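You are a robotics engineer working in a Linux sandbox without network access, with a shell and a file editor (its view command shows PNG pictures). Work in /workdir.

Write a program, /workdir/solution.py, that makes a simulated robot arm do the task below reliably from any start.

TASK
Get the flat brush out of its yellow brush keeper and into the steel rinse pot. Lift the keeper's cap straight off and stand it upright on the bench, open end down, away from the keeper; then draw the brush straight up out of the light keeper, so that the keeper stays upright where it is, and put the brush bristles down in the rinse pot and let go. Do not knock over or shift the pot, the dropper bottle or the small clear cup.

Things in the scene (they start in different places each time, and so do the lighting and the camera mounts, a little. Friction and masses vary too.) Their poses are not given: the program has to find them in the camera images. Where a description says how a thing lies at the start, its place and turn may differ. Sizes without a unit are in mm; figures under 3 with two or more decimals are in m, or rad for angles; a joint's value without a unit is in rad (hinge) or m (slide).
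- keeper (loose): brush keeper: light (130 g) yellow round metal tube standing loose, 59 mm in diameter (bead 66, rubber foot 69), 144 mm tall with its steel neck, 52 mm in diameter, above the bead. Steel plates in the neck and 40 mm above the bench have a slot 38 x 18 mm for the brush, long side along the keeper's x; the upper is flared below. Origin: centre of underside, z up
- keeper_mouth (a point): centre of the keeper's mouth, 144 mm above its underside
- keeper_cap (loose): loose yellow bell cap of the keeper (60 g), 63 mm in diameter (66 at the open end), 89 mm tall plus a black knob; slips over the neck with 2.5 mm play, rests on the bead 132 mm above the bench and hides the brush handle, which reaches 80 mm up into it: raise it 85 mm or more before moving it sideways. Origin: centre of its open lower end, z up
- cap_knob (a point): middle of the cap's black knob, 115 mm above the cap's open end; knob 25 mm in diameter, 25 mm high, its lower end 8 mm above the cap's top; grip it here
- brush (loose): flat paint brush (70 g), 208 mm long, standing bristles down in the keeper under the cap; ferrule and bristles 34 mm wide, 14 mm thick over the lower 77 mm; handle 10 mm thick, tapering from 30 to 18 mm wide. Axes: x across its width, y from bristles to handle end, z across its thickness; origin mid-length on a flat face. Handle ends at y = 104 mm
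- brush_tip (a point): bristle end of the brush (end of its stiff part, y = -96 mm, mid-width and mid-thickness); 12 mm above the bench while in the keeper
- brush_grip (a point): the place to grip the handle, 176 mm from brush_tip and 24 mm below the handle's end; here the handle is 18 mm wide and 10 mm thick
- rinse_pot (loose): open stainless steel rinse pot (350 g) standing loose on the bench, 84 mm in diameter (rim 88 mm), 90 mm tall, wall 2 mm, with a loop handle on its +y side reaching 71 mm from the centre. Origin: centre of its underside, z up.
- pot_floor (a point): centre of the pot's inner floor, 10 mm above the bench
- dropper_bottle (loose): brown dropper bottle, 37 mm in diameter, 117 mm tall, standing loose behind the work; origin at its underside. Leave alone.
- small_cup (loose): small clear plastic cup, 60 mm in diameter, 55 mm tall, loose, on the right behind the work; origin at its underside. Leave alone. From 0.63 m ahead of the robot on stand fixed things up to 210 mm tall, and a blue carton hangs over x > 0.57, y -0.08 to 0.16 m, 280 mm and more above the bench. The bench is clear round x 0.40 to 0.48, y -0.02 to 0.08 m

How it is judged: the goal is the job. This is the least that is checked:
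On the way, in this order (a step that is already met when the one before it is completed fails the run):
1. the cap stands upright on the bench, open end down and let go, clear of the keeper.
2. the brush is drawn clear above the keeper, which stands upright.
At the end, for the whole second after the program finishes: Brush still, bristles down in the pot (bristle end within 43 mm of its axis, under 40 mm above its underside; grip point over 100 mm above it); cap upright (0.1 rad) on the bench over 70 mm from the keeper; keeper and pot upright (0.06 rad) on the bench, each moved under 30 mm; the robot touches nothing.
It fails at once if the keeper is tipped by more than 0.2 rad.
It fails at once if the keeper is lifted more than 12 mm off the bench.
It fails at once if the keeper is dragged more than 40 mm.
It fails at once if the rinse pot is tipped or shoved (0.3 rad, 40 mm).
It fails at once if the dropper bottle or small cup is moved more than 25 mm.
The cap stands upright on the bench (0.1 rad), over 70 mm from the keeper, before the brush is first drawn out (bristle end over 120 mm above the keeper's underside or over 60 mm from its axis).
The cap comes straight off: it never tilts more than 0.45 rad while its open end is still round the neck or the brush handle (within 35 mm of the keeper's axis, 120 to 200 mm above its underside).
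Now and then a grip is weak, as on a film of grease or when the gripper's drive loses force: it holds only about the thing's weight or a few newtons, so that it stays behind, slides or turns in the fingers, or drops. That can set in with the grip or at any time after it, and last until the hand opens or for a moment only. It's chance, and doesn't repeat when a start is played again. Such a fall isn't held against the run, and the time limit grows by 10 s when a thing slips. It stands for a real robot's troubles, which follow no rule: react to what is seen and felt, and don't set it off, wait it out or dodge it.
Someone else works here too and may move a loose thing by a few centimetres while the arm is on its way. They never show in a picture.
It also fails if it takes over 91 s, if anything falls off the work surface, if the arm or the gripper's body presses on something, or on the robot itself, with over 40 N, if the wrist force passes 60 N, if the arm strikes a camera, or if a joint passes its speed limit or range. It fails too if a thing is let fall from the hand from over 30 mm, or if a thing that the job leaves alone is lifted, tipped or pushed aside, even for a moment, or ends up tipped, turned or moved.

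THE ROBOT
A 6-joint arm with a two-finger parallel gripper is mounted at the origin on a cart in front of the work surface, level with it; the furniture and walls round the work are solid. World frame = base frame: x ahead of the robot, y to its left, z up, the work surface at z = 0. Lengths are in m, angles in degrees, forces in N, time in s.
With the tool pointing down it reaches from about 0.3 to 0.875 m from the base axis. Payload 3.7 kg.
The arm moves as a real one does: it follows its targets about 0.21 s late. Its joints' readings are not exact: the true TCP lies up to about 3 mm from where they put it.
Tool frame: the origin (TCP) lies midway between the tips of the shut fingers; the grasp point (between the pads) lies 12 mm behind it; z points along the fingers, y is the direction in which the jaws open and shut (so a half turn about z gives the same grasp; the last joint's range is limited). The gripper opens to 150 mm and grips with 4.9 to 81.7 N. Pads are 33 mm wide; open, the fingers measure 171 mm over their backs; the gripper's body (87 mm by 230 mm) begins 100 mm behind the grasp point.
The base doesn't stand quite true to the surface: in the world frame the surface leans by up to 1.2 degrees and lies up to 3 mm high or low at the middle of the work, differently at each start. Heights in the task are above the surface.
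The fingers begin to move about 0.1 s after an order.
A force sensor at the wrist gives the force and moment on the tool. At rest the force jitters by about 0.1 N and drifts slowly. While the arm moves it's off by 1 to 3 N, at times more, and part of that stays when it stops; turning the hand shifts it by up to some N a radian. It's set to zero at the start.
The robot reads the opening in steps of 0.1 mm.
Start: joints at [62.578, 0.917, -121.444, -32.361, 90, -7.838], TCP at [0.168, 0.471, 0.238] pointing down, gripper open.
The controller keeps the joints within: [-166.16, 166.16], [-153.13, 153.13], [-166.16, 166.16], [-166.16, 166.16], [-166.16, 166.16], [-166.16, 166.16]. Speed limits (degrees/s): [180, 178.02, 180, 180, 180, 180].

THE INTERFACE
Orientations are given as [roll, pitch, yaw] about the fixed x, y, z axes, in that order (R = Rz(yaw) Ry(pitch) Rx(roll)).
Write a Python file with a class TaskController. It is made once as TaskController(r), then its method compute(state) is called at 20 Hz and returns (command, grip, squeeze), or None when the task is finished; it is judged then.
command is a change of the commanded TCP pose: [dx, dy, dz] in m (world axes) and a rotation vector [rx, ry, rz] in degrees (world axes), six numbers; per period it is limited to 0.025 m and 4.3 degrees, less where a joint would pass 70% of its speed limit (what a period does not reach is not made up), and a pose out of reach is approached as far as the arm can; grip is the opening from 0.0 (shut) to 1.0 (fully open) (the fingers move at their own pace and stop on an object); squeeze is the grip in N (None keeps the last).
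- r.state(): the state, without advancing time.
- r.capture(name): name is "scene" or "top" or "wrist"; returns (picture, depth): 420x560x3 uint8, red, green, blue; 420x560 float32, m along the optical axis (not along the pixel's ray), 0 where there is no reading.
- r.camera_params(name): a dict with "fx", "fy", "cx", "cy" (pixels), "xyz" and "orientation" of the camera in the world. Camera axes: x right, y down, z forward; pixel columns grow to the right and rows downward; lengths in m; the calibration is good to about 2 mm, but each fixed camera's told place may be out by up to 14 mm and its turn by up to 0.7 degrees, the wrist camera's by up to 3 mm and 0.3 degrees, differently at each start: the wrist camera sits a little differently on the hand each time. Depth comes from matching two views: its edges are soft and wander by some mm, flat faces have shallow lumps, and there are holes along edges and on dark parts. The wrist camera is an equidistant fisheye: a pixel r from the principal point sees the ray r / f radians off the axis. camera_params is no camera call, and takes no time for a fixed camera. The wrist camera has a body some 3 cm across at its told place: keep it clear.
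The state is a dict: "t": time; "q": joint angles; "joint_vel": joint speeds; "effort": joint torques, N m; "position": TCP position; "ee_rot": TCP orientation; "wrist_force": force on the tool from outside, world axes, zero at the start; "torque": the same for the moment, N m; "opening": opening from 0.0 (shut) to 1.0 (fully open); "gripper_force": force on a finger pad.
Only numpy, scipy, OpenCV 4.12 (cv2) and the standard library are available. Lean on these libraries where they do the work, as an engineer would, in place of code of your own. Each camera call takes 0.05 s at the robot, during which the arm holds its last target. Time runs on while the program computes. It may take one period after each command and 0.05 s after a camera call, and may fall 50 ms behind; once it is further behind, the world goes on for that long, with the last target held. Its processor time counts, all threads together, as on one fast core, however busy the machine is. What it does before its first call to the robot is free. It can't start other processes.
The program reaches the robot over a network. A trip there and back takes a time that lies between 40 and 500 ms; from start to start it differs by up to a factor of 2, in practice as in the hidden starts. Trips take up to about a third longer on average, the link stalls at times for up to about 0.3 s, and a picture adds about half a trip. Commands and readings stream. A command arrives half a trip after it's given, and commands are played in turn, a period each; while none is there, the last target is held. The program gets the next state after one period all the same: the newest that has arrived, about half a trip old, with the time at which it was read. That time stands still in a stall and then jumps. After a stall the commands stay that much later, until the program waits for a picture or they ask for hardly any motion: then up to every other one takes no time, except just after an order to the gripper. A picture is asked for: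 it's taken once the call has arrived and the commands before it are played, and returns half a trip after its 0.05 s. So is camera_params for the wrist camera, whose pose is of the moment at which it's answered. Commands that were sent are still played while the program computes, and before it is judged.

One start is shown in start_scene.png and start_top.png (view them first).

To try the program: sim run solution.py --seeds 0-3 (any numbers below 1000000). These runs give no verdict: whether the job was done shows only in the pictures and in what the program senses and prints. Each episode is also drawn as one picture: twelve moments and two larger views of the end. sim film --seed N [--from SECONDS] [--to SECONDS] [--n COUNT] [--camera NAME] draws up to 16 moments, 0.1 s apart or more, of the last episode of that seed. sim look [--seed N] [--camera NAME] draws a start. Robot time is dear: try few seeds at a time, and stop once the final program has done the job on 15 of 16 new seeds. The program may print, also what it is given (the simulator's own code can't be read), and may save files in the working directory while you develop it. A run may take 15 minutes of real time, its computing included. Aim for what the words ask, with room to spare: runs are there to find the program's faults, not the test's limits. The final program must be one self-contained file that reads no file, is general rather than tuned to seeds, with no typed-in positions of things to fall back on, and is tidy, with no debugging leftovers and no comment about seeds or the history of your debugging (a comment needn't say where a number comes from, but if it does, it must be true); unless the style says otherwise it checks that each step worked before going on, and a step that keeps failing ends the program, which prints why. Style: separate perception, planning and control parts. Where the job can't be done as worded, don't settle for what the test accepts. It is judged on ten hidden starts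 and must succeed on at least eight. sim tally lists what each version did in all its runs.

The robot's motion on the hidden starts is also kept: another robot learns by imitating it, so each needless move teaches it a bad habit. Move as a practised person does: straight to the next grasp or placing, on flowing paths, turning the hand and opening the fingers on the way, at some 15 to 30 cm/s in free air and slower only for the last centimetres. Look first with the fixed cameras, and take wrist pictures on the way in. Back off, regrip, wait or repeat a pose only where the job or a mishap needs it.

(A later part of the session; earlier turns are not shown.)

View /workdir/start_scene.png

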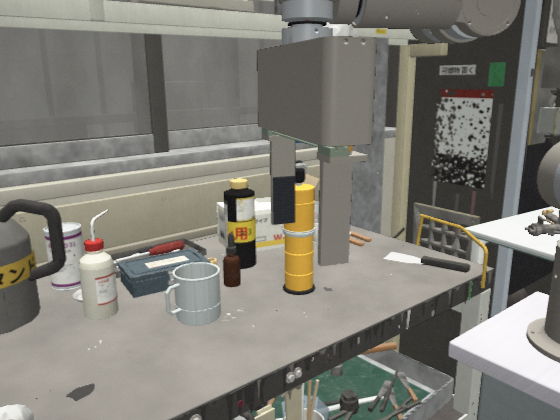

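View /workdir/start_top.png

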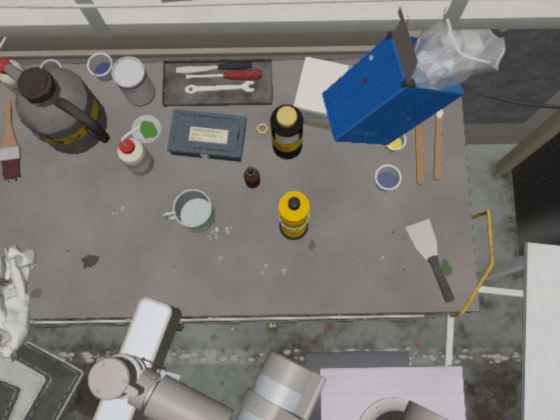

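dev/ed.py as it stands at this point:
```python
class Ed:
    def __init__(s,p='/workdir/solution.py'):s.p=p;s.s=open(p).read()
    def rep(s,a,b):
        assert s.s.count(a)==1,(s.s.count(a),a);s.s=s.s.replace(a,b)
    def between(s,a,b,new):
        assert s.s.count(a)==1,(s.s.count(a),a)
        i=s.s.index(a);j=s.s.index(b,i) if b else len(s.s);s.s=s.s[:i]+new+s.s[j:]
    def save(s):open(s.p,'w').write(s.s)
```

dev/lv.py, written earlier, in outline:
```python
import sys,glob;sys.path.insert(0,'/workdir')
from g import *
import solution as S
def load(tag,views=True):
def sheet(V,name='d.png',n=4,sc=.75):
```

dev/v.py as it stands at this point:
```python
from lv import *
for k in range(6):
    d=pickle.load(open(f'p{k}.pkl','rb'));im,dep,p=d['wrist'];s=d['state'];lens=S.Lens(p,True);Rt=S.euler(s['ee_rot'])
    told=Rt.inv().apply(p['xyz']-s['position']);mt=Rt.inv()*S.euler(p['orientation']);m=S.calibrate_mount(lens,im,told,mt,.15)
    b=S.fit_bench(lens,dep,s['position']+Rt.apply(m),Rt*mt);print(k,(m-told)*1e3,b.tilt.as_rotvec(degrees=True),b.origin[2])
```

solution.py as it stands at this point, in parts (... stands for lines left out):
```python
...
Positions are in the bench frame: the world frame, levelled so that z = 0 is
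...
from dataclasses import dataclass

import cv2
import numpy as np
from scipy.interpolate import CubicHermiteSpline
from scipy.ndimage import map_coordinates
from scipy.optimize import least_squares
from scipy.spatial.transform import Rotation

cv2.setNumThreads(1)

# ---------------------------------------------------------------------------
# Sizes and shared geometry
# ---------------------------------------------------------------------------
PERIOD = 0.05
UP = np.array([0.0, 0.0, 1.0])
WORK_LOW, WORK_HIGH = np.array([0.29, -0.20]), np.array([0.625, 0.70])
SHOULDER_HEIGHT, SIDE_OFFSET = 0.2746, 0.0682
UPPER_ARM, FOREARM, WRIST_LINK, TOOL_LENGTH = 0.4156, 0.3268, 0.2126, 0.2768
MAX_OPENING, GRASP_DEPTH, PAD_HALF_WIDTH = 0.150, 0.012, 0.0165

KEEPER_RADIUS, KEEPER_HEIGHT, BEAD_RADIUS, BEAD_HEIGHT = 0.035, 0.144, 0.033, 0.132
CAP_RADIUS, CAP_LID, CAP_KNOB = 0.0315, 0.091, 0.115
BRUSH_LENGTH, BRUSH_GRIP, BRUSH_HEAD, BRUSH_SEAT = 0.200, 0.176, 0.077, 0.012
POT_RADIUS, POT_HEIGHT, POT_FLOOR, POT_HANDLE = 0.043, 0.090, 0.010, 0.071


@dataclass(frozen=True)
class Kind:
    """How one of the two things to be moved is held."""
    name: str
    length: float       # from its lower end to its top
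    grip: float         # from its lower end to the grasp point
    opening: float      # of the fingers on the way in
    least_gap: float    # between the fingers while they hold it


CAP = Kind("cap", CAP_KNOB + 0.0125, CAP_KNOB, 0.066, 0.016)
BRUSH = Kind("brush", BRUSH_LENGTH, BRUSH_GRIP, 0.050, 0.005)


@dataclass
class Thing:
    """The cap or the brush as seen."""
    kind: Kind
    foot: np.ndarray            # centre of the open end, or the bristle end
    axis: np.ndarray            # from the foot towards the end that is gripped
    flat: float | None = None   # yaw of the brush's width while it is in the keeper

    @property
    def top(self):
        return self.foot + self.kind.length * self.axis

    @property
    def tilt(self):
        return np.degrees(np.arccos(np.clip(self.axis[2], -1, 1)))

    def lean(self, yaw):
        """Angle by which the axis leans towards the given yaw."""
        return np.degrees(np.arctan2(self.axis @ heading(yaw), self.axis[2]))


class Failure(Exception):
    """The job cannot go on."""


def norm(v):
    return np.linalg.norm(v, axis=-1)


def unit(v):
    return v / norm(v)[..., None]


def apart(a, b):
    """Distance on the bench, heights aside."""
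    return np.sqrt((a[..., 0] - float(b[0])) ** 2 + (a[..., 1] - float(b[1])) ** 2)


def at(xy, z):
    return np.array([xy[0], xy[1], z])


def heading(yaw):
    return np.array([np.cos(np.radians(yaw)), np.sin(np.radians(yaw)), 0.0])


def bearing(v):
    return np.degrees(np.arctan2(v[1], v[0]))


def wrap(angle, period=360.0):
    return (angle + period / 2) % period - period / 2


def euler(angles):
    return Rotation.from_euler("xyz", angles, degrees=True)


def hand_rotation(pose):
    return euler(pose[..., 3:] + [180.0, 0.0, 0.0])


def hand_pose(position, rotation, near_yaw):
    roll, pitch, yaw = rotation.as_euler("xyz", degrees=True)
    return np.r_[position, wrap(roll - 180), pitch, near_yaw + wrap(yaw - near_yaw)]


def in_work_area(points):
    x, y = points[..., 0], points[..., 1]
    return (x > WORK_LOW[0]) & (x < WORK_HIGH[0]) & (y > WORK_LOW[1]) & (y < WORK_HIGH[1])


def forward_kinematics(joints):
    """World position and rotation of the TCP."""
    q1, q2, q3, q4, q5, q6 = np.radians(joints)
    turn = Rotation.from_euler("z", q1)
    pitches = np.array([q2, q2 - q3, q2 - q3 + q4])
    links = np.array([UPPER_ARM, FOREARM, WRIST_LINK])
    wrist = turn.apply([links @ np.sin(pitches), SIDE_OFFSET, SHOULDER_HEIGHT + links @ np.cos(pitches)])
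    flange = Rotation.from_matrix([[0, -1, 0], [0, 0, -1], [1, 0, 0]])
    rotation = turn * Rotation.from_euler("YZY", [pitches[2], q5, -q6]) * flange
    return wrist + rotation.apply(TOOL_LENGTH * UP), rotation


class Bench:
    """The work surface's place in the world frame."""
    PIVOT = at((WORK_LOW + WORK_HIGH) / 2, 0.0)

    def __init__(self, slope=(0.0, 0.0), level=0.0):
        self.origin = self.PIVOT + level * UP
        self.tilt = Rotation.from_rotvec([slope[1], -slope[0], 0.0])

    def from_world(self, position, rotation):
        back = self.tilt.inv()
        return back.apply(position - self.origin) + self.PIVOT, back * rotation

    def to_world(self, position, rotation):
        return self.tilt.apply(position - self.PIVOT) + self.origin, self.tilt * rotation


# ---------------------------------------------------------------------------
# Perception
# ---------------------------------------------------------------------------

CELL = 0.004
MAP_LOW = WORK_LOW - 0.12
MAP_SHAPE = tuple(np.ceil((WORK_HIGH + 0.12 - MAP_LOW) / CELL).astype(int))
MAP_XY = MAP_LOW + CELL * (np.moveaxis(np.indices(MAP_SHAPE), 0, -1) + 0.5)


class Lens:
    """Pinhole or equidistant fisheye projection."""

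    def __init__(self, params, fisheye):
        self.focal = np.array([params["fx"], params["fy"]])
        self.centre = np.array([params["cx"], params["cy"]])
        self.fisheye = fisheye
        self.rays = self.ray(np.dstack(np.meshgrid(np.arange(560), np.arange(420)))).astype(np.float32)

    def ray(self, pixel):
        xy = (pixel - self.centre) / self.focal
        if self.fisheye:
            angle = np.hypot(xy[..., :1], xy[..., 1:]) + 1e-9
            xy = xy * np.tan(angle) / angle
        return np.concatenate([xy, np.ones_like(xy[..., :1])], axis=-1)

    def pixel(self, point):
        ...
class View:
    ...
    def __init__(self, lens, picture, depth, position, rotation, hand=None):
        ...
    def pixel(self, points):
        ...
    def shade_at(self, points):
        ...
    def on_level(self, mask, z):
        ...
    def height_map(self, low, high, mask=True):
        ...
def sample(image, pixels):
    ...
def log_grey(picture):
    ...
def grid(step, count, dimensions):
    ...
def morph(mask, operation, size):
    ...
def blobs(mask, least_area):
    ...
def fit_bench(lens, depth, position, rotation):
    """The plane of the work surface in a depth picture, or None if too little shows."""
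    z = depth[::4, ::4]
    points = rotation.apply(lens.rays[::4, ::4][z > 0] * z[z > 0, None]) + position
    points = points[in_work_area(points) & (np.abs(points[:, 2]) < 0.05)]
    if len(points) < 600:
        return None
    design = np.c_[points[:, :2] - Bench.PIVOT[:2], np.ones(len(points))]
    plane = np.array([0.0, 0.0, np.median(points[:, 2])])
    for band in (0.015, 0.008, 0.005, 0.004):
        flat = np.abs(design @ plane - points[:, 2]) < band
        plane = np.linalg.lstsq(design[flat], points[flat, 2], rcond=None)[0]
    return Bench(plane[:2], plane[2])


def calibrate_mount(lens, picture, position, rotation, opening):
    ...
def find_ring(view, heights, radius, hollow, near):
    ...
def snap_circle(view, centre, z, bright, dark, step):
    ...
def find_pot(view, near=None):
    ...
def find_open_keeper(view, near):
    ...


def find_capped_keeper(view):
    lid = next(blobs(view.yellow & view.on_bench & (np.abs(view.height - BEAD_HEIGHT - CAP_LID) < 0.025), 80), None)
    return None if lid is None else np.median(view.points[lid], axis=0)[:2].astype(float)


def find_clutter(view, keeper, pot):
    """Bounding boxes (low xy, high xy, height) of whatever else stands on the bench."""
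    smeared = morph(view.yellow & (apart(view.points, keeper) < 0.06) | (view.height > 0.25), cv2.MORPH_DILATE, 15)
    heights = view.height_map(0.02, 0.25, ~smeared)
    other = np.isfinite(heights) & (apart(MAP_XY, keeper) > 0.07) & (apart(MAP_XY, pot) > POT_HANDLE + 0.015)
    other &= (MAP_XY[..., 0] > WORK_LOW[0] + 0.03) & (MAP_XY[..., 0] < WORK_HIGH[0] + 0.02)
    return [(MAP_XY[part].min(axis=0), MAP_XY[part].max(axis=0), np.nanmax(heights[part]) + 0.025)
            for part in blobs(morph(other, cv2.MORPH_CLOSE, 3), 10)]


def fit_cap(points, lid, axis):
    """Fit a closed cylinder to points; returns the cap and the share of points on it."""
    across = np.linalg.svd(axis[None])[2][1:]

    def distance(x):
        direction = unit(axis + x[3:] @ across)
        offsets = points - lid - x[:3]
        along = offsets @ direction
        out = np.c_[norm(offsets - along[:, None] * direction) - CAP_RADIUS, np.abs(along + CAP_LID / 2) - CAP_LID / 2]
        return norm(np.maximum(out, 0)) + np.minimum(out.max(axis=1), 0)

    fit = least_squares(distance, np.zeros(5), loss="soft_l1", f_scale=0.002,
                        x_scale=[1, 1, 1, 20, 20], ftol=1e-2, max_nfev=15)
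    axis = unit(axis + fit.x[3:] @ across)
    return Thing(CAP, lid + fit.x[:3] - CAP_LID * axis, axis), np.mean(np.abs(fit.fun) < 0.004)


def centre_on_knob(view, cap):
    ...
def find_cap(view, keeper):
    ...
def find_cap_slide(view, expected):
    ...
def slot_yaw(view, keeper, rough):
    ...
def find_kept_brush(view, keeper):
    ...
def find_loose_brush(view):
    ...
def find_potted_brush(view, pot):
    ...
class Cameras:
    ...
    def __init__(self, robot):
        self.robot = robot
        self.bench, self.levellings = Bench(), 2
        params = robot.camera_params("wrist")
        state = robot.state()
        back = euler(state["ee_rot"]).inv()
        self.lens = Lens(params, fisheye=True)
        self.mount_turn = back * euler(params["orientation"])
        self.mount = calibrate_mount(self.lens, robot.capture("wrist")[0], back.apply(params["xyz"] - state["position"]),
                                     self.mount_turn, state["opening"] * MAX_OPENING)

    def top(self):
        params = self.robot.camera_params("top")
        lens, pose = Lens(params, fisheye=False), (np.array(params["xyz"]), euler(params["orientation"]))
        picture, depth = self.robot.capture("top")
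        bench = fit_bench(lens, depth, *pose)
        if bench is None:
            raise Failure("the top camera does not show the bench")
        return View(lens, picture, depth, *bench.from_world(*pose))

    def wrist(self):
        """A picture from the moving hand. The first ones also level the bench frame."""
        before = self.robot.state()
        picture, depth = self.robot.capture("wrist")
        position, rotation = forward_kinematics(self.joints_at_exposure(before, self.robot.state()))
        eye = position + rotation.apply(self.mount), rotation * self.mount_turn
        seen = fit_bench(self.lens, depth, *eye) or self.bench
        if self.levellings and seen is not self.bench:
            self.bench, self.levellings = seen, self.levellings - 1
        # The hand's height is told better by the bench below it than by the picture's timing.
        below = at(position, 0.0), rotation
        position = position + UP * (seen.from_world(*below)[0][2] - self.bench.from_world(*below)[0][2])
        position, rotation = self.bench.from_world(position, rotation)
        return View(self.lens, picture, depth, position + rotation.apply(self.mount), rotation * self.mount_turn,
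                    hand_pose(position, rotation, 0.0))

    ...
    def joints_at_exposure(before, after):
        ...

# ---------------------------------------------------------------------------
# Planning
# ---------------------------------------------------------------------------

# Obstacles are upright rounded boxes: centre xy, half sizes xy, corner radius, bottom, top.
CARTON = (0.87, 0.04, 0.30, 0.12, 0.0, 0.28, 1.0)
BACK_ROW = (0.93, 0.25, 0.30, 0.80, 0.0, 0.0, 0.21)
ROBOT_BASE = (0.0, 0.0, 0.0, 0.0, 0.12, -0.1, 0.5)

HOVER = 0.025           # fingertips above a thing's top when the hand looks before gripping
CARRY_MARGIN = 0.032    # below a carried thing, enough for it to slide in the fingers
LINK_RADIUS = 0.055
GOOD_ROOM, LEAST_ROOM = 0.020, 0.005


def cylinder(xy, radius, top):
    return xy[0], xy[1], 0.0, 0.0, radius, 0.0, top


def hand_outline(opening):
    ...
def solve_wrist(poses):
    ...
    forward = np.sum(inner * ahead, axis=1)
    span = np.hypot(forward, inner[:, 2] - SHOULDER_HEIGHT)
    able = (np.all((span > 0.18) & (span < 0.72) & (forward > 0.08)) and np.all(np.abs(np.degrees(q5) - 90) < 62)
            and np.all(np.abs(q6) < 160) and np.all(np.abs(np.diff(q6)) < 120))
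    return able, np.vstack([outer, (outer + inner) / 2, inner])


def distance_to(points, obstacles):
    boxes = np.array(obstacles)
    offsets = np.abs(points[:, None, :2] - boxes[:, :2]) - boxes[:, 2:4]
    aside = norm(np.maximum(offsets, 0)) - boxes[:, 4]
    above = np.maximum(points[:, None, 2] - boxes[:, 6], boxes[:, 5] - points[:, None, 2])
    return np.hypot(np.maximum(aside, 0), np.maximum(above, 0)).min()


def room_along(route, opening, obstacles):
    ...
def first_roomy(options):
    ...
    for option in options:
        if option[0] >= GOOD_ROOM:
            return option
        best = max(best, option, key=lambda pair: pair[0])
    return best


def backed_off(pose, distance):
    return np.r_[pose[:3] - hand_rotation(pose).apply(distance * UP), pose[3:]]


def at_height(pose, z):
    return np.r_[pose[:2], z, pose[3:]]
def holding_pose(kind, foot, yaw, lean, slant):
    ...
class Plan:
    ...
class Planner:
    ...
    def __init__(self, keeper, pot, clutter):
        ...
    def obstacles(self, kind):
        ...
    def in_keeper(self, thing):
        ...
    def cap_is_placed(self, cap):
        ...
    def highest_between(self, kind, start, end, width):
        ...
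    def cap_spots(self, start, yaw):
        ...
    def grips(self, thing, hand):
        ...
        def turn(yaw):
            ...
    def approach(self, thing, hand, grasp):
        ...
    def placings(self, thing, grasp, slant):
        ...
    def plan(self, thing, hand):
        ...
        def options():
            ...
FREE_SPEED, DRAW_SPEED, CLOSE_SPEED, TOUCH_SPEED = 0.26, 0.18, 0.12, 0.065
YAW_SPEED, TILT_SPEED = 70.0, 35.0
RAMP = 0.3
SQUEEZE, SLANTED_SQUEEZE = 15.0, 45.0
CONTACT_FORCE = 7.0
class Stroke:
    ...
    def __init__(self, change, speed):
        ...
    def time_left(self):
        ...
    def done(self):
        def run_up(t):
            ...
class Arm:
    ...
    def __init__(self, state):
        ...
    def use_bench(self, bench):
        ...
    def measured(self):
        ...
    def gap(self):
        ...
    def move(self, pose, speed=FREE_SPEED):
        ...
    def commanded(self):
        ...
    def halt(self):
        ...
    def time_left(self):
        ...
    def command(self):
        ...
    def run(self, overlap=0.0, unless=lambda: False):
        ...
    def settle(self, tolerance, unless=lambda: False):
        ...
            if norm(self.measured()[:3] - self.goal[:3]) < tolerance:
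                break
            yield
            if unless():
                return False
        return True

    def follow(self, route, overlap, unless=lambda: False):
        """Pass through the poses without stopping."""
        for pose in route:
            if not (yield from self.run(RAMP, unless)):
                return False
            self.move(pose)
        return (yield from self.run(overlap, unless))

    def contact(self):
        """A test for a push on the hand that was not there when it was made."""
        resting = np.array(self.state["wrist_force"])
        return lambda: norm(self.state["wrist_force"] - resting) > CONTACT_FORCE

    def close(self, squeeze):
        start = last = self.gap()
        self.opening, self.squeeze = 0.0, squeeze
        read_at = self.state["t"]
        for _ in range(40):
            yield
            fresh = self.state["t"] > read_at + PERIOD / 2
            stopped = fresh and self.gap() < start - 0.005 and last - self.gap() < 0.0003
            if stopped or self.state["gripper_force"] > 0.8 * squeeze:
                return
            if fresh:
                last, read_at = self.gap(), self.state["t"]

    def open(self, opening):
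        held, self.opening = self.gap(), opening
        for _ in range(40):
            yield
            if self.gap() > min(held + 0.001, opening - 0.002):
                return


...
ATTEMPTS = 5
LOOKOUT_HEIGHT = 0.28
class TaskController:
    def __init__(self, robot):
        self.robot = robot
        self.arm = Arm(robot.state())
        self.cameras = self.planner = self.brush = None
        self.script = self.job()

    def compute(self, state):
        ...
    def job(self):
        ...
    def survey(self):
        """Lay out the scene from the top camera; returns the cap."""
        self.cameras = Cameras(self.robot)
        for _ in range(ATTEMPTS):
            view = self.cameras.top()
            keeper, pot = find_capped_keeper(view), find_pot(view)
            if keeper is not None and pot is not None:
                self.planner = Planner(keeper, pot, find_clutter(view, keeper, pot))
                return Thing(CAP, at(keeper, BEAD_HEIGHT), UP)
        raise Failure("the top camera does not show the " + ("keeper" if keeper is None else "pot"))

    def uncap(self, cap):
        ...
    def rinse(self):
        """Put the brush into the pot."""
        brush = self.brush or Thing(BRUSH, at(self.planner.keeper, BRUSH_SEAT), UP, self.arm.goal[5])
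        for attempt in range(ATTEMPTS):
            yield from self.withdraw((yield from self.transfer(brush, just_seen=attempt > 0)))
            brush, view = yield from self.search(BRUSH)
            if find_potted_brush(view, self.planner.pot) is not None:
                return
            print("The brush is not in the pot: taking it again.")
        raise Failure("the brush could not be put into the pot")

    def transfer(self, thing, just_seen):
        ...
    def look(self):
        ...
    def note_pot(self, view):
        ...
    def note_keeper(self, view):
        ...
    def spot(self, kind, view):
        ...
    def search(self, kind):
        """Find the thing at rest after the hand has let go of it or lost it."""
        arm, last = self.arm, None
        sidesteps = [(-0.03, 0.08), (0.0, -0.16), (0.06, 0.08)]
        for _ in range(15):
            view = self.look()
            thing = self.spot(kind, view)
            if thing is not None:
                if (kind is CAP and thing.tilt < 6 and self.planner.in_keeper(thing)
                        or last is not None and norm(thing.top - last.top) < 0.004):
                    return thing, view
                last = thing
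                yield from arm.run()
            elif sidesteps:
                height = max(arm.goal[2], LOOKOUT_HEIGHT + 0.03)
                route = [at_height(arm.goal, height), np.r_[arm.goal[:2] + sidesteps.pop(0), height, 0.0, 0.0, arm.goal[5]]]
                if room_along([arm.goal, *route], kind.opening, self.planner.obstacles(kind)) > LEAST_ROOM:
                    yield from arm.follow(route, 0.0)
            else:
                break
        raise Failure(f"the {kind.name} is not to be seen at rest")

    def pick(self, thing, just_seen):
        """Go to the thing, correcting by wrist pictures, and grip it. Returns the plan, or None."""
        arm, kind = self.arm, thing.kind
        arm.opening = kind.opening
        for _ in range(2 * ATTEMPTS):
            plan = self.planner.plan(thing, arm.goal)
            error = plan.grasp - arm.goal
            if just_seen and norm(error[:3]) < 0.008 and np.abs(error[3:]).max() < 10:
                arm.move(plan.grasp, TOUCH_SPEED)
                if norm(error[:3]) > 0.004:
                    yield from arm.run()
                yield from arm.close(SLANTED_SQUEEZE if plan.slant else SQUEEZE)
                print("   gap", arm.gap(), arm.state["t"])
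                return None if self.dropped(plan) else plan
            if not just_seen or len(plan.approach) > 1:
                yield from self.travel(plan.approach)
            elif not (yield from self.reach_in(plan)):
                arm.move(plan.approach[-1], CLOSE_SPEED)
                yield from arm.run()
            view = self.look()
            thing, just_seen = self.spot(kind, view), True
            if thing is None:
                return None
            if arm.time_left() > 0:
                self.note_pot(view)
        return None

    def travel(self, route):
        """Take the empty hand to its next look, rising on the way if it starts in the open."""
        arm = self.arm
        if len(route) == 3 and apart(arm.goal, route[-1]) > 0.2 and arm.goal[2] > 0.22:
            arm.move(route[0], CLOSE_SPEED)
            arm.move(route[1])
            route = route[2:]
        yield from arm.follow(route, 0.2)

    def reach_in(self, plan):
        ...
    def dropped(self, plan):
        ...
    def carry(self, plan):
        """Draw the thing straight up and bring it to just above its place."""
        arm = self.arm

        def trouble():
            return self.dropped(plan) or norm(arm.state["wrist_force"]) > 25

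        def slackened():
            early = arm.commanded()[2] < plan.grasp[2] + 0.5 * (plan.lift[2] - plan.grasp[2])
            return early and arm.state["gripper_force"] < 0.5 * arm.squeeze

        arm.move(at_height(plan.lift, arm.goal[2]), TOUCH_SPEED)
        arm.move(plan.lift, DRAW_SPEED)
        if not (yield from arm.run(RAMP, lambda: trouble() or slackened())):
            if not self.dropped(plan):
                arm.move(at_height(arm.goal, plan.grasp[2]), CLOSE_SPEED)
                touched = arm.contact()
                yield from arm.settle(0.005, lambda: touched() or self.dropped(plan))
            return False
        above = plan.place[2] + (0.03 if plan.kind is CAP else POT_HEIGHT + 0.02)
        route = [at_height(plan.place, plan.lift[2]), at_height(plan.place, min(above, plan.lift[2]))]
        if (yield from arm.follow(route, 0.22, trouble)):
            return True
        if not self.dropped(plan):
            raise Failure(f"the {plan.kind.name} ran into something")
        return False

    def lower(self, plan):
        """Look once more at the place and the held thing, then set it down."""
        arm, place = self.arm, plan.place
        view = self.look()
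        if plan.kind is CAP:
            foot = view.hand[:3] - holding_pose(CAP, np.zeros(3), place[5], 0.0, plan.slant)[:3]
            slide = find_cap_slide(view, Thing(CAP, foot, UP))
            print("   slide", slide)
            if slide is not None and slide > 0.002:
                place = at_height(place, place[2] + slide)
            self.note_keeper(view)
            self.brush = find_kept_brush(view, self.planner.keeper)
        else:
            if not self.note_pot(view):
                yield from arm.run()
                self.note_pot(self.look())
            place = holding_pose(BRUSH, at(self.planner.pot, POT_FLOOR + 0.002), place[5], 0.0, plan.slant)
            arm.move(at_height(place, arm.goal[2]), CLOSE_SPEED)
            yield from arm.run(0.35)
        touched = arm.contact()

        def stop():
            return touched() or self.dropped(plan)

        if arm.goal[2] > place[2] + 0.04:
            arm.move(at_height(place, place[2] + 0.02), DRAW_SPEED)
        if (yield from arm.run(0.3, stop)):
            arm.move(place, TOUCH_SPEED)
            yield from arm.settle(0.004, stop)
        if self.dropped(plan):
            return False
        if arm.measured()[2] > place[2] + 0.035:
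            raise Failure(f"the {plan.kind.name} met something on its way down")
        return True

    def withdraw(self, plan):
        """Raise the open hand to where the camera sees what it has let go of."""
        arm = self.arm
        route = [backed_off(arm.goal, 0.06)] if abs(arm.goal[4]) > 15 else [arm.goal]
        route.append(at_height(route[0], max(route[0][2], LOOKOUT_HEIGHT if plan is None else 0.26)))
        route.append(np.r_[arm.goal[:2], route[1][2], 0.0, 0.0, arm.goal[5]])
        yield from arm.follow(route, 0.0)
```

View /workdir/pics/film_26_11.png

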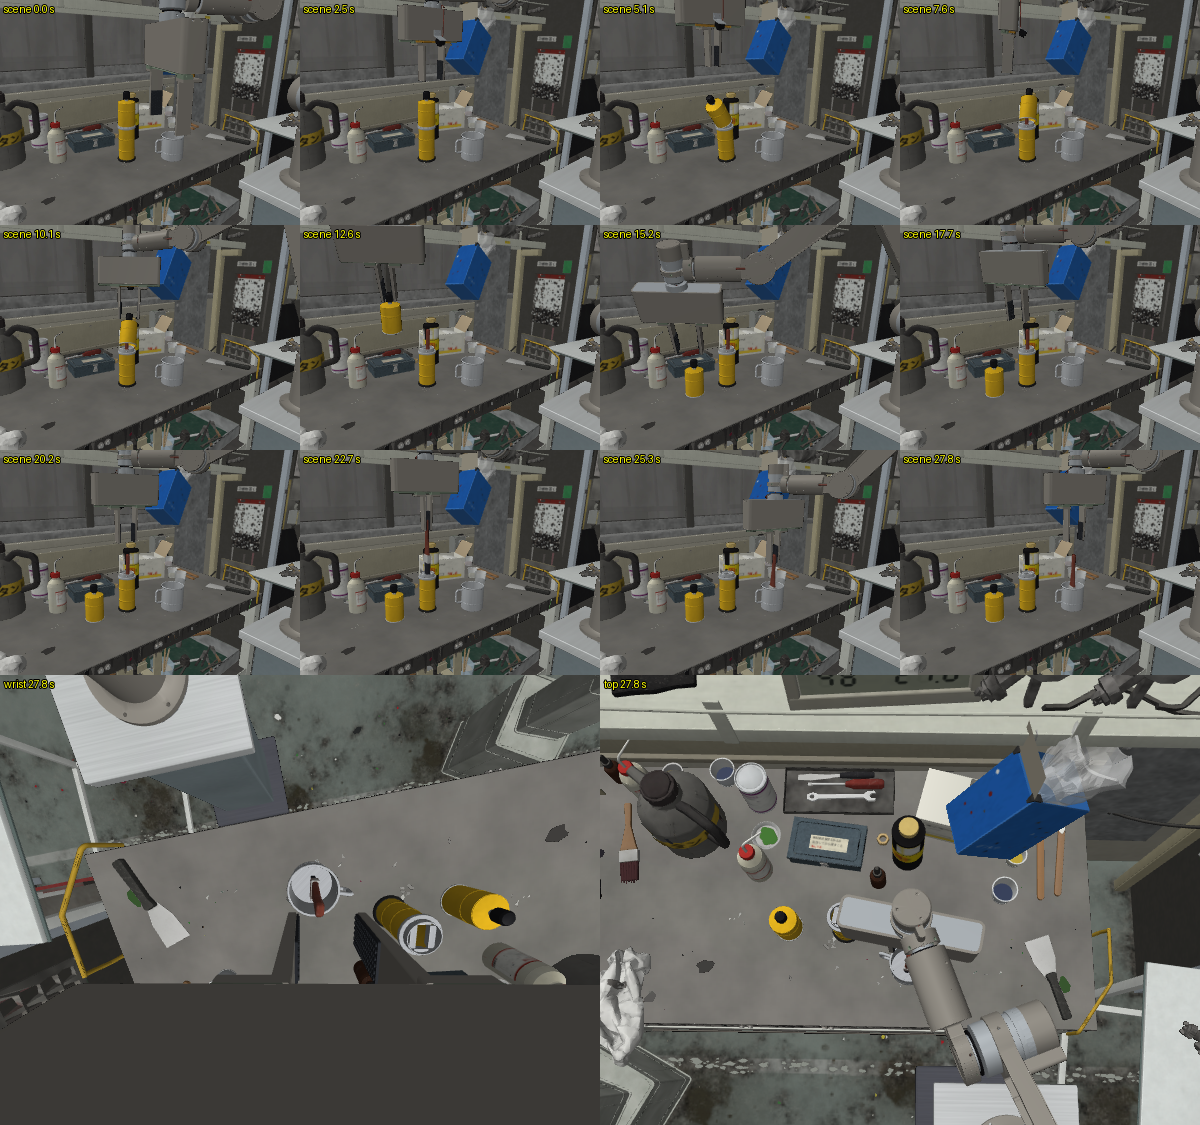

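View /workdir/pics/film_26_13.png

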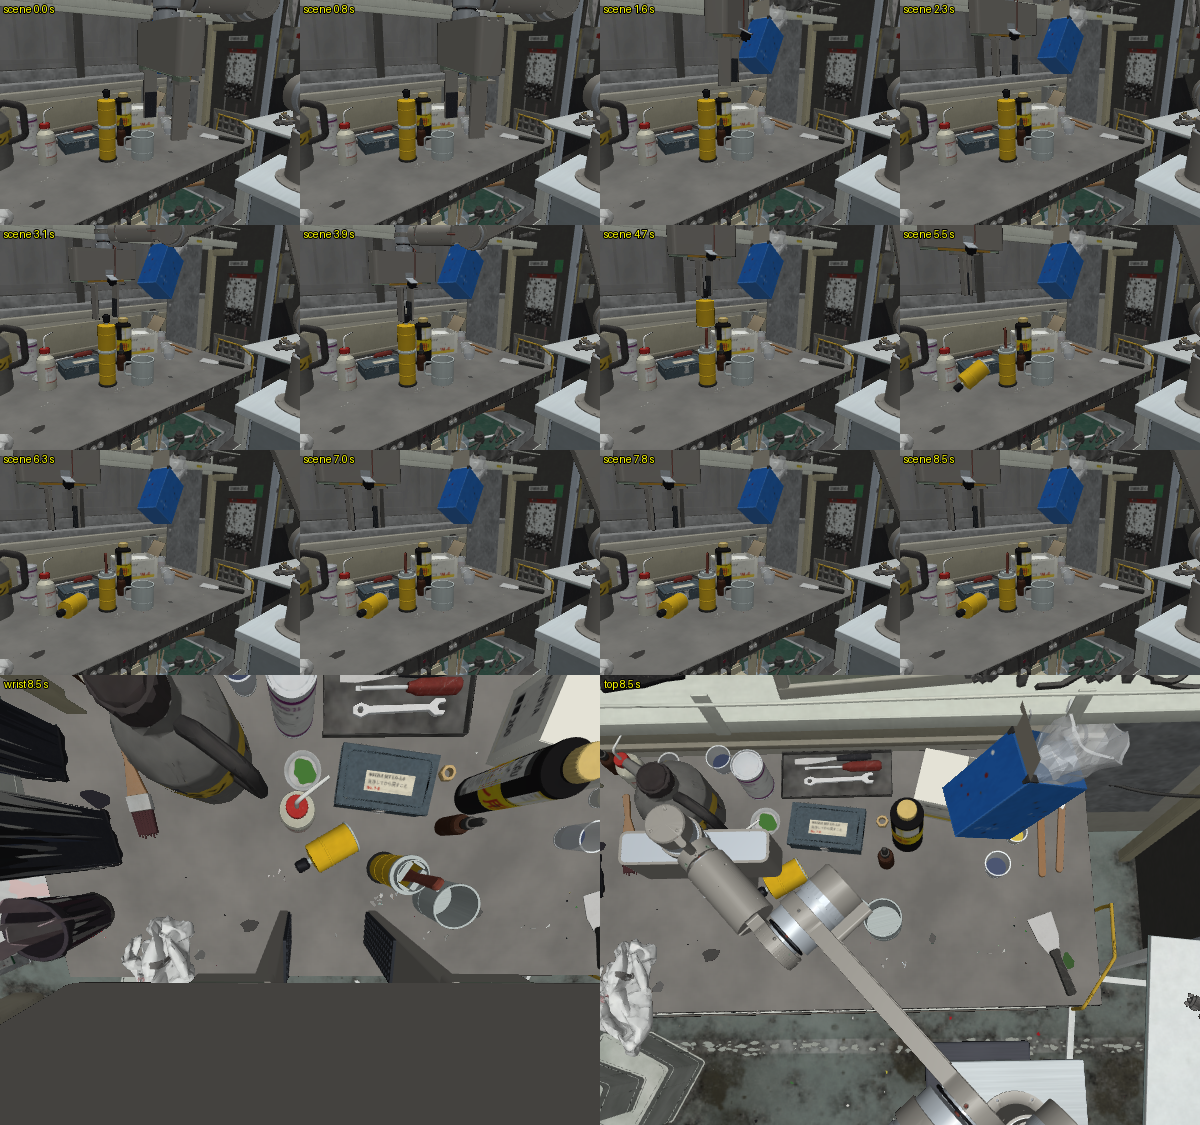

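```bash
cd /workdir; python3 - <<'E'
import sys;sys.path.insert(0,'dev')
from ed import Ed
e=Ed();rep=e.rep;between=e.between
rep("from scipy.spatial.transform","from scipy.spatial import cKDTree\nfrom scipy.spatial.transform")
rep('''    def __init__(self, slope=(0.0, 0.0), level=0.0):
        self.origin = self.PIVOT + level * UP
        self.tilt = Rotation.from_rotvec([slope[1], -slope[0], 0.0])
''','''    def __init__(self, plane=(0.0, 0.0, 0.0)):
        """plane: the slopes along x and y, and the height at PIVOT."""
        self.plane = np.array(plane)
        self.origin = self.PIVOT + plane[2] * UP
        self.tilt = Rotation.from_rotvec([plane[1], -plane[0], 0.0])
''')
rep("return Bench(plane[:2], plane[2])","return Bench(plane)")
between("        self.bench, self.levellings = Bench(), 2","    def top(self)",'''        params = robot.camera_params("wrist")
        picture, depth = robot.capture("wrist")
        state = robot.state()
        hand = euler(state["ee_rot"])
        self.lens = Lens(params, fisheye=True)
        self.mount_turn = hand.inv() * euler(params["orientation"])
        self.mount = calibrate_mount(self.lens, picture, hand.inv().apply(params["xyz"] - state["position"]),
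                                     self.mount_turn, state["opening"] * MAX_OPENING)
        print("mount", 1000 * (self.mount - hand.inv().apply(params["xyz"] - state["position"])))
        self.bench, self.bench_weight = Bench(), 0.0
        self.measure_bench(depth, state["position"], hand, travel=0.0)

    def measure_bench(self, depth, position, rotation, travel):
        """Average a picture's bench into the bench frame, the less the further the hand moved meanwhile."""
        seen = fit_bench(self.lens, depth, position + rotation.apply(self.mount), rotation * self.mount_turn)
        if seen is None:
            return self.bench
        weight = (0.002 + 0.15 * travel) ** -2
        self.bench_weight += weight
        self.bench = Bench(self.bench.plane + (seen.plane - self.bench.plane) * weight / self.bench_weight)
        return seen

''')
between('''        """A picture from the moving hand. The''',"        # The hand's height",'''        """A picture from the hand, which may be moving."""
        before = self.robot.state()
        picture, depth = self.robot.capture("wrist")
        after = self.robot.state()
        position, rotation = forward_kinematics(self.joints_at_exposure(before, after))
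        seen = self.measure_bench(depth, position, rotation, norm(after["position"] - before["position"]))
''')
between("def find_clutter","def fit_cap",'''def find_relief(view, keeper, pot, thing=None):
    """Height map of whatever else is on the bench, nan where it does not show."""
    tall = view.yellow & (apart(view.points, keeper) < 0.06) | (view.height > 0.25)
    heights = view.height_map(-0.02, 0.25, ~morph(tall, cv2.MORPH_DILATE, 15))
    known = (apart(MAP_XY, keeper) < KEEPER_RADIUS + 0.025) | (apart(MAP_XY, pot) < POT_RADIUS + 0.015)
    if thing is not None:
        for point in np.linspace(thing.foot, thing.top, 12):
            known |= (apart(MAP_XY, point) < thing.kind.radius + 0.015) & (heights < point[2] + thing.kind.radius + 0.02)
    heights[known | (MAP_XY[..., 0] < WORK_LOW[0] + 0.05)] = 0.0
    return heights


''')
rep('''    grip: float ''','''    radius: float
    grip: float ''')
rep('CAP_KNOB + 0.0125, CAP_KNOB,','CAP_KNOB + 0.0125, 0.033, CAP_KNOB,')
rep('"brush", BRUSH_LENGTH, BRUSH_GRIP','"brush", BRUSH_LENGTH, 0.017, BRUSH_GRIP')
rep("BACK_ROW = (0.93,","BACK_ROW = (1.02,")
between("def distance_to(","def backed_off",'''class Obstacles:
    """Rounded boxes, and a tree of points that fill the clutter."""

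    def __init__(self, boxes, clutter):
        self.boxes, self.clutter = np.array(boxes), clutter

    def distance(self, points):
        boxes = self.boxes
        aside = norm(np.maximum(np.abs(points[:, None, :2] - boxes[:, :2]) - boxes[:, 2:4], 0)) - boxes[:, 4]
        above = np.maximum(points[:, None, 2] - boxes[:, 6], boxes[:, 5] - points[:, None, 2])
        to_clutter = self.clutter.query(points, distance_upper_bound=0.09)[0].min() - VOXEL / 2
        return min(np.hypot(np.maximum(aside, 0), np.maximum(above, 0)).min(), to_clutter)

    def highest_between(self, start, end, width):
        """Top of the tallest standing obstacle within width of the straight way."""
        way = np.linspace(start[:2], end[:2], 10)[:, None]
        posts = self.boxes[np.all(self.boxes[:, 2:4] == 0, axis=1)]
        posts = posts[norm(way - posts[:, :2]).min(axis=0) < width + posts[:, 4]]
        clutter = self.clutter.data[norm(way - self.clutter.data[:, :2]).min(axis=0) < width]
        return np.max(np.r_[posts[:, 6], clutter[:, 2], 0.0])

    def room_along(self, route, opening):
        """The robot's least clearance along a list of poses; negative if it cannot follow them."""
        poses = np.vstack([np.linspace(a, b, 6)[1:] for a, b in zip(route, route[1:])])
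        able, wrist = solve_wrist(poses)
        if not able:
            return -1.0
        axes = hand_rotation(poses).as_matrix()
        fingers, body = ((poses[:, None, :3] + outline @ axes.transpose(0, 2, 1)).reshape(-1, 3)
                         for outline in hand_outline(opening))
        return min(self.distance(np.vstack([fingers, body])), body[:, 2].min(), norm(body[:, :2]).min() - BASE_RADIUS,
                   self.distance(wrist) - LINK_RADIUS, wrist[:, 2].min() - LINK_RADIUS)


def crowding(room):
    """Cost of a tight route, in degrees of hand turning that are worth spending to avoid it."""
    return np.inf if room < LEAST_ROOM else 60.0 * max(GOOD_ROOM - room, 0.0) / (GOOD_ROOM - LEAST_ROOM)


def cheapest(options, work_out):
    """Options are (base cost, ...); work_out(...) gives (further cost, result). Returns (cost, result)."""
    best = (np.inf, None)
    for base, *option in sorted(options, key=lambda option: option[0]):
        if base >= best[0]:
            break
        further, result = work_out(*option)
        if base + further < best[0]:
            best = (base + further, result)
    return best


''')
rep("ROBOT_BASE = (0.0, 0.0, 0.0, 0.0, 0.12, -0.1, 0.5)\n","VOXEL = 3 * CELL\n")
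rep("LINK_RADIUS = 0.055","LINK_RADIUS, BASE_RADIUS = 0.055, 0.15")
rep("GOOD_ROOM, LEAST_ROOM = 0.020, 0.005","GOOD_ROOM, LEAST_ROOM = 0.020, 0.007")
between("@dataclass\nclass Plan:","# ----",'''@dataclass
class Plan:
    """One pick and put."""
    kind: Kind
    slant: float            # angle between the thing and the fingers
    approach: list          # poses up to the one from which the hand looks
    grasp: np.ndarray
    straight: np.ndarray    # the thing is lined up with the keeper, if it is in or on it
    lift: np.ndarray        # straight above that, at carrying height
    place: np.ndarray


class Planner:
    """Knows where things stand, and chooses grasps, places and routes among them."""

    def __init__(self, keeper, pot):
        self.keeper, self.pot, self.cap = keeper, pot, None
        self.relief, self.clutter = np.zeros(MAP_SHAPE, np.float32), None

    def update_relief(self, heights, allowance=0.0):
        """Take over the heights that were seen, plus an allowance for softened depth."""
        seen = np.isfinite(heights)
        self.relief[seen] = np.where(heights > 0.018, heights + allowance, 0.0)[seen]
        tops = cv2.dilate(self.relief, np.ones((3, 3), np.uint8))[1::3, 1::3]
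        columns = [MAP_XY[1::3, 1::3][tops > z] for z in np.arange(0.0, 0.3, VOXEL)]
        self.clutter = cKDTree(np.vstack([np.c_[xy, np.full(len(xy), (layer + 0.5) * VOXEL)]
                                          for layer, xy in enumerate(columns)]))

    def obstacles(self, kind):
        """Everything but the thing to be moved."""
        other = (cylinder(self.keeper, 0.015, BRUSH_SEAT + BRUSH_LENGTH) if kind is CAP
                 else cylinder(self.cap, CAP.radius, CAP.length))
        return Obstacles([CARTON, BACK_ROW, other, cylinder(self.keeper, KEEPER_RADIUS, KEEPER_HEIGHT),
                          cylinder(self.pot, POT_RADIUS + 0.005, POT_HEIGHT)], self.clutter)

    def in_keeper(self, thing):
        return apart(thing.foot, self.keeper) < KEEPER_RADIUS and thing.top[2] > KEEPER_HEIGHT + 0.04

    def cap_is_placed(self, cap):
        return (cap.tilt < 6 and abs(cap.foot[2]) < 0.006 and apart(cap.foot, self.keeper) > 0.095
                and apart(cap.foot, self.pot) > POT_RADIUS + CAP.radius + 0.01)

    def cap_spots(self, start, yaw):
        """Free places for the cap: near, away from things and the bench's edge, the keeper in view."""
        to_clutter = CELL * cv2.distanceTransform((self.relief == 0).astype(np.uint8), cv2.DIST_L2, 5)
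        spots = MAP_XY[::4, ::4][to_clutter[::4, ::4] > 0.075]
        spots = spots[in_work_area(spots - [0.06, 0.06]) & in_work_area(spots + [0.09, 0.06]) & (norm(spots) > 0.39)
                      & (apart(spots, self.keeper) > 0.15) & (apart(spots, self.pot) > 0.16)]
        past_pot = apart(np.linspace(start[:2], spots, 8), self.pot).min(axis=0)
        cost = (apart(spots, start) + 2 * np.maximum(0.10 - past_pot, 0)
                + np.maximum(WORK_LOW[0] + 0.14 - spots[:, 0], 0)
                + np.maximum((spots - self.keeper) @ heading(yaw)[:2], 0))
        chosen = []
        for spot in spots[np.argsort(cost)]:
            if all(apart(spot, other) > 0.03 for other in chosen):
                chosen.append(spot)
                if len(chosen) == 5:
                    break
        return chosen

    def grips(self, thing, hand):
        """Ways (cost, yaw, slant) to take hold of the thing."""
        if thing.flat is not None:
            yaws = wrap(thing.flat, 180) + 90 * np.arange(-2, 4)
            return [(abs(yaw - hand[5]) + 200 * (i % 2), yaw, 0.0) for i, yaw in enumerate(yaws)]
        if thing.tilt < 12:
            return [(abs(yaw), yaw, 0.0) for yaw in np.arange(-90.0, 91.0, 15.0)]
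        # A thing that is far from upright is taken slantwise, so that hand and thing share the tilt.
        shares = (0.0, 0.5) if thing.tilt < 45 else (0.5, 0.6, 0.4, 0.7, 0.8, 0.9, 1.0)
        yaws = bearing(-thing.axis) + 180 * np.arange(-2, 3)
        return [(abs(yaw - hand[5]) / 3 + 15 * rank + (100 * (i % 2) if share else 0), yaw, share * thing.tilt * (-1) ** i)
                for i, yaw in enumerate(yaws) for rank, share in enumerate(shares) if -150 < yaw < 210]

    def approach(self, thing, hand, grasp):
        """Poses that bring the open hand to where it looks at the thing from above."""
        hover = backed_off(grasp, thing.kind.length - thing.kind.grip + GRASP_DEPTH + HOVER)
        if apart(hand, hover) < 0.06 and hand[2] > hover[2] - 0.012 and np.abs(hand - hover)[3:].max() < 25:
            return [hover]
        tallest = self.obstacles(thing.kind).highest_between(hand, hover, 0.07)
        height = max(tallest + 0.03, hover[2] + 0.04, hand[2], 0.22)
        return [at_height(hand, height), at_height(hover, height), hover]

    def placing(self, thing, grasp, slant):
        """Cost and (straight, lift, place) of the best way to put the thing down."""
        kind, yaw, obstacles = thing.kind, grasp[5], self.obstacles(thing.kind)
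        feet = [at(spot, 0.001) for spot in self.cap_spots(grasp, yaw)] if kind is CAP else [at(self.pot, POT_FLOOR + 0.002)]
        straight = grasp
        if self.in_keeper(thing):
            straight = holding_pose(kind, at(self.keeper, thing.foot[2] + 0.0003 * thing.tilt), yaw, 0.0, slant)

        def work_out(foot, turn):
            place = holding_pose(kind, foot, yaw + turn, 0.0, slant)
            if not solve_wrist(place[None])[0]:
                return np.inf, None
            tallest = obstacles.highest_between(grasp, place, kind.length if slant else kind.radius + 0.025)
            lift = at_height(straight, max(tallest + CARRY_MARGIN + place[2] - foot[2], straight[2] + 0.03))
            route = [grasp, straight, lift, at_height(place, lift[2]), place, backed_off(place, 0.05)]
            return crowding(obstacles.room_along(route, kind.opening)), (straight, lift, place)

        turns = np.arange(-180, 181, 20) if slant else np.arange(-90, 91, 15)
        return cheapest([(abs(turn) / (4 if slant else 1) + 5 * rank, foot, turn)
                         for rank, foot in enumerate(feet) for turn in turns], work_out)

    def plan(self, thing, hand):
        kind = thing.kind

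        def work_out(yaw, slant):
            grasp = holding_pose(kind, thing.foot, yaw, thing.lean(yaw), slant)
            approach = self.approach(thing, hand, grasp)
            cost = crowding(self.obstacles(kind).room_along([*approach, grasp], kind.opening))
            further, put = self.placing(thing, grasp, slant) if cost < np.inf else (np.inf, None)
            return cost + further, put and Plan(kind, slant, approach, grasp, *put)

        cost, plan = cheapest(self.grips(thing, hand), work_out)
        print("   plan", np.round(cost), plan and (plan.slant, len(plan.approach), plan.grasp, round(plan.lift[2], 3), plan.place))
        if plan is None:
            raise Failure(f"there is no room to take the {kind.name} from where it is")
        return plan


''')
between("    def follow(self","    def contact",'''    def follow(self, route, overlap=0.0, unless=lambda: False, last_speed=FREE_SPEED):
        """Pass through the poses without stopping."""
        for pose in route:
            if not (yield from self.run(RAMP, unless)):
                return False
            self.move(pose, last_speed if pose is route[-1] else FREE_SPEED)
        return (yield from self.run(overlap, unless))

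''')
rep("yield from arm.follow(route, 0.2)","yield from arm.follow(route, 0.18, last_speed=CLOSE_SPEED if route[-1][2] > 0.2 else FREE_SPEED)")
rep("arm.follow(route, 0.22, trouble)","arm.follow(route, 0.2, trouble, FREE_SPEED if plan.kind is CAP else DRAW_SPEED)")
rep("(0.03 if plan.kind is CAP else POT_HEIGHT + 0.02)","(0.03 if plan.kind is CAP else POT_HEIGHT + 0.01)")
rep('''            if just_seen and norm(error[:3]) < 0.008 and np.abs(error[3:]).max() < 10:
''','''            ahead, aside, deeper = np.abs(hand_rotation(plan.grasp).inv().apply(error[:3]))
            if just_seen and ahead < 0.03 and aside < 0.015 and deeper < 0.012 and np.abs(error[3:]).max() < 15:
''')
rep("if norm(error[:3]) > 0.004:","if norm(error[:3]) > 0.004 or norm(error[3:]) > 6:")
rep("        self.cameras = Cameras(self.robot)\n","        self.cameras = Cameras(self.robot)\n        self.arm.use_bench(self.cameras.bench)\n")
rep('''Planner(keeper, pot, find_clutter(view, keeper, pot))
''','''Planner(keeper, pot)
                self.planner.update_relief(find_relief(view, keeper, pot), allowance=0.025)
''')
rep('''        arm, last = self.arm, None
''','''        arm, planner, last = self.arm, self.planner, None
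''')
rep("for _ in range(15):","for _ in range(40):")
between("                if (kind is CAP and thing.tilt < 6 and self.planner.in_keeper","                last = thing",'''                if kind is CAP and thing.tilt < 6 and planner.in_keeper(thing):
                    return thing, view
                if last is not None and norm(thing.top - last.top) + norm(thing.foot - last.foot) / 4 < 0.005:
                    if thing.top[2] < 0.14:
                        self.note_pot(view)
                        planner.update_relief(find_relief(view, planner.keeper, planner.pot, thing))
                    return thing, view
''')
rep("if room_along([arm.goal, *route], kind.opening, self.planner.obstacles(kind)) > LEAST_ROOM","if planner.obstacles(kind).room_along([arm.goal, *route], kind.opening) > LEAST_ROOM")
rep('''        arm.move(at_height(plan.lift, arm.goal[2]), TOUCH_SPEED)
''','''        arm.move(plan.straight, TOUCH_SPEED)
        yield from arm.run(RAMP)
''')
rep("arm.move(at_height(arm.goal, plan.grasp[2]), CLOSE_SPEED)","arm.move(plan.straight, CLOSE_SPEED)")
rep('''        brush = self.brush or Thing(BRUSH, at(self.planner.keeper, BRUSH_SEAT), UP, self.arm.goal[5])
''','''        brush = Thing(BRUSH, at(self.planner.keeper, BRUSH_SEAT), UP, self.brush_yaw)
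''')
rep("        self.cameras = self.planner = self.brush = None\n","        self.cameras = self.planner = None\n        self.brush_yaw = 0.0    # until the cap is off and the brush shows\n")
rep('''            self.brush = find_kept_brush(view, self.planner.keeper)
''','''            brush = find_kept_brush(view, self.planner.keeper)
            if brush is not None:
                self.brush_yaw = brush.flat
''')
rep("            if arm.time_left() > 0:\n","            if arm.time_left() > 0 or plan.slant:\n")
e.s=e.s.replace("arm.follow(route, 0.0)","arm.follow(route)")
e.save()
E
cd dev; cat > v.py <<'E'
from lv import *
import time
for t,i in(('13ca',-1),('f72e',5)):
    log,V=load(t)
    k=S.find_capped_keeper(V[0]);p=S.find_pot(V[0]);P=S.Planner(k,p);t0=time.time();P.update_relief(S.find_relief(V[0],k,p),.025);print(time.time()-t0,P.clutter.n)
    t0=time.time();P.plan(S.Thing(S.CAP,S.at(k,.132),S.UP),np.array([.168,.471,.238,0,0,70.]));print(time.time()-t0)
    a=dv(P.relief,0,.25)
    P.keeper=S.find_cap(V[2],k).foot[:2];P.pot=S.find_pot(V[1],p);c=S.find_cap(V[i],P.keeper)
    P.update_relief(S.find_relief(V[i],P.keeper,P.pot,c));t0=time.time()
    try:P.plan(c,V[i].hand)
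    except S.Failure as f:print(f)
    print(time.time()-t0)
    if t=='13ca':cv2.imwrite('d.png',cv2.resize(np.vstack([a[::-1,::-1],dv(P.relief,0,.25)[::-1,::-1]]),None,fx=3,fy=3,interpolation=0))
E
python3 v.py
```

View /workdir/dev/d.png

```text
   pot [0.4853 0.2947] 0.60776514 0.2866277
0.046209096908569336 4141
   plan 0.0 (0.0, 3, array([0.5381, 0.3976, 0.235 , 0.    , 0.    , 0.    ]), np.float64(0.347), array([0.508, 0.546, 0.104, 0.   , 0.   , 0.   ]))
0.0249941349029541
   cap [0.5314 0.393  0.1321] [0.0034 0.0051 1.    ] 0.939297124600639
   pot [0.4667 0.2813] 0.59633017 0.34685284
   cap [0.5948 0.4656 0.0313] [-0.5059  0.8625 -0.0087] 1.0
   plan inf None
there is no room to take the cap from where it is
0.8264710903167725
   pot [0.39   0.2187] 0.6326389 0.29009753
0.03141379356384277 5225
   plan 0.0 (0.0, 3, array([0.4701, 0.3637, 0.235 , 0.    , 0.    , 0.    ]), np.float64(0.347), array([0.46 , 0.514, 0.104, 0.   , 0.   , 0.   ]))
0.021898984909057617
   cap [0.497  0.3644 0.1331] [-0.0025 -0.0064  1.    ] 0.9685534591194969
   pot [0.4073 0.2153] 0.5392979 0.3939032
   cap [0.4994 0.3576 0.1504] [ 0.4459 -0.368   0.816 ] 0.987460815047022
   plan inf None
there is no room to take the cap from where it is
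0.0326688289642334
```

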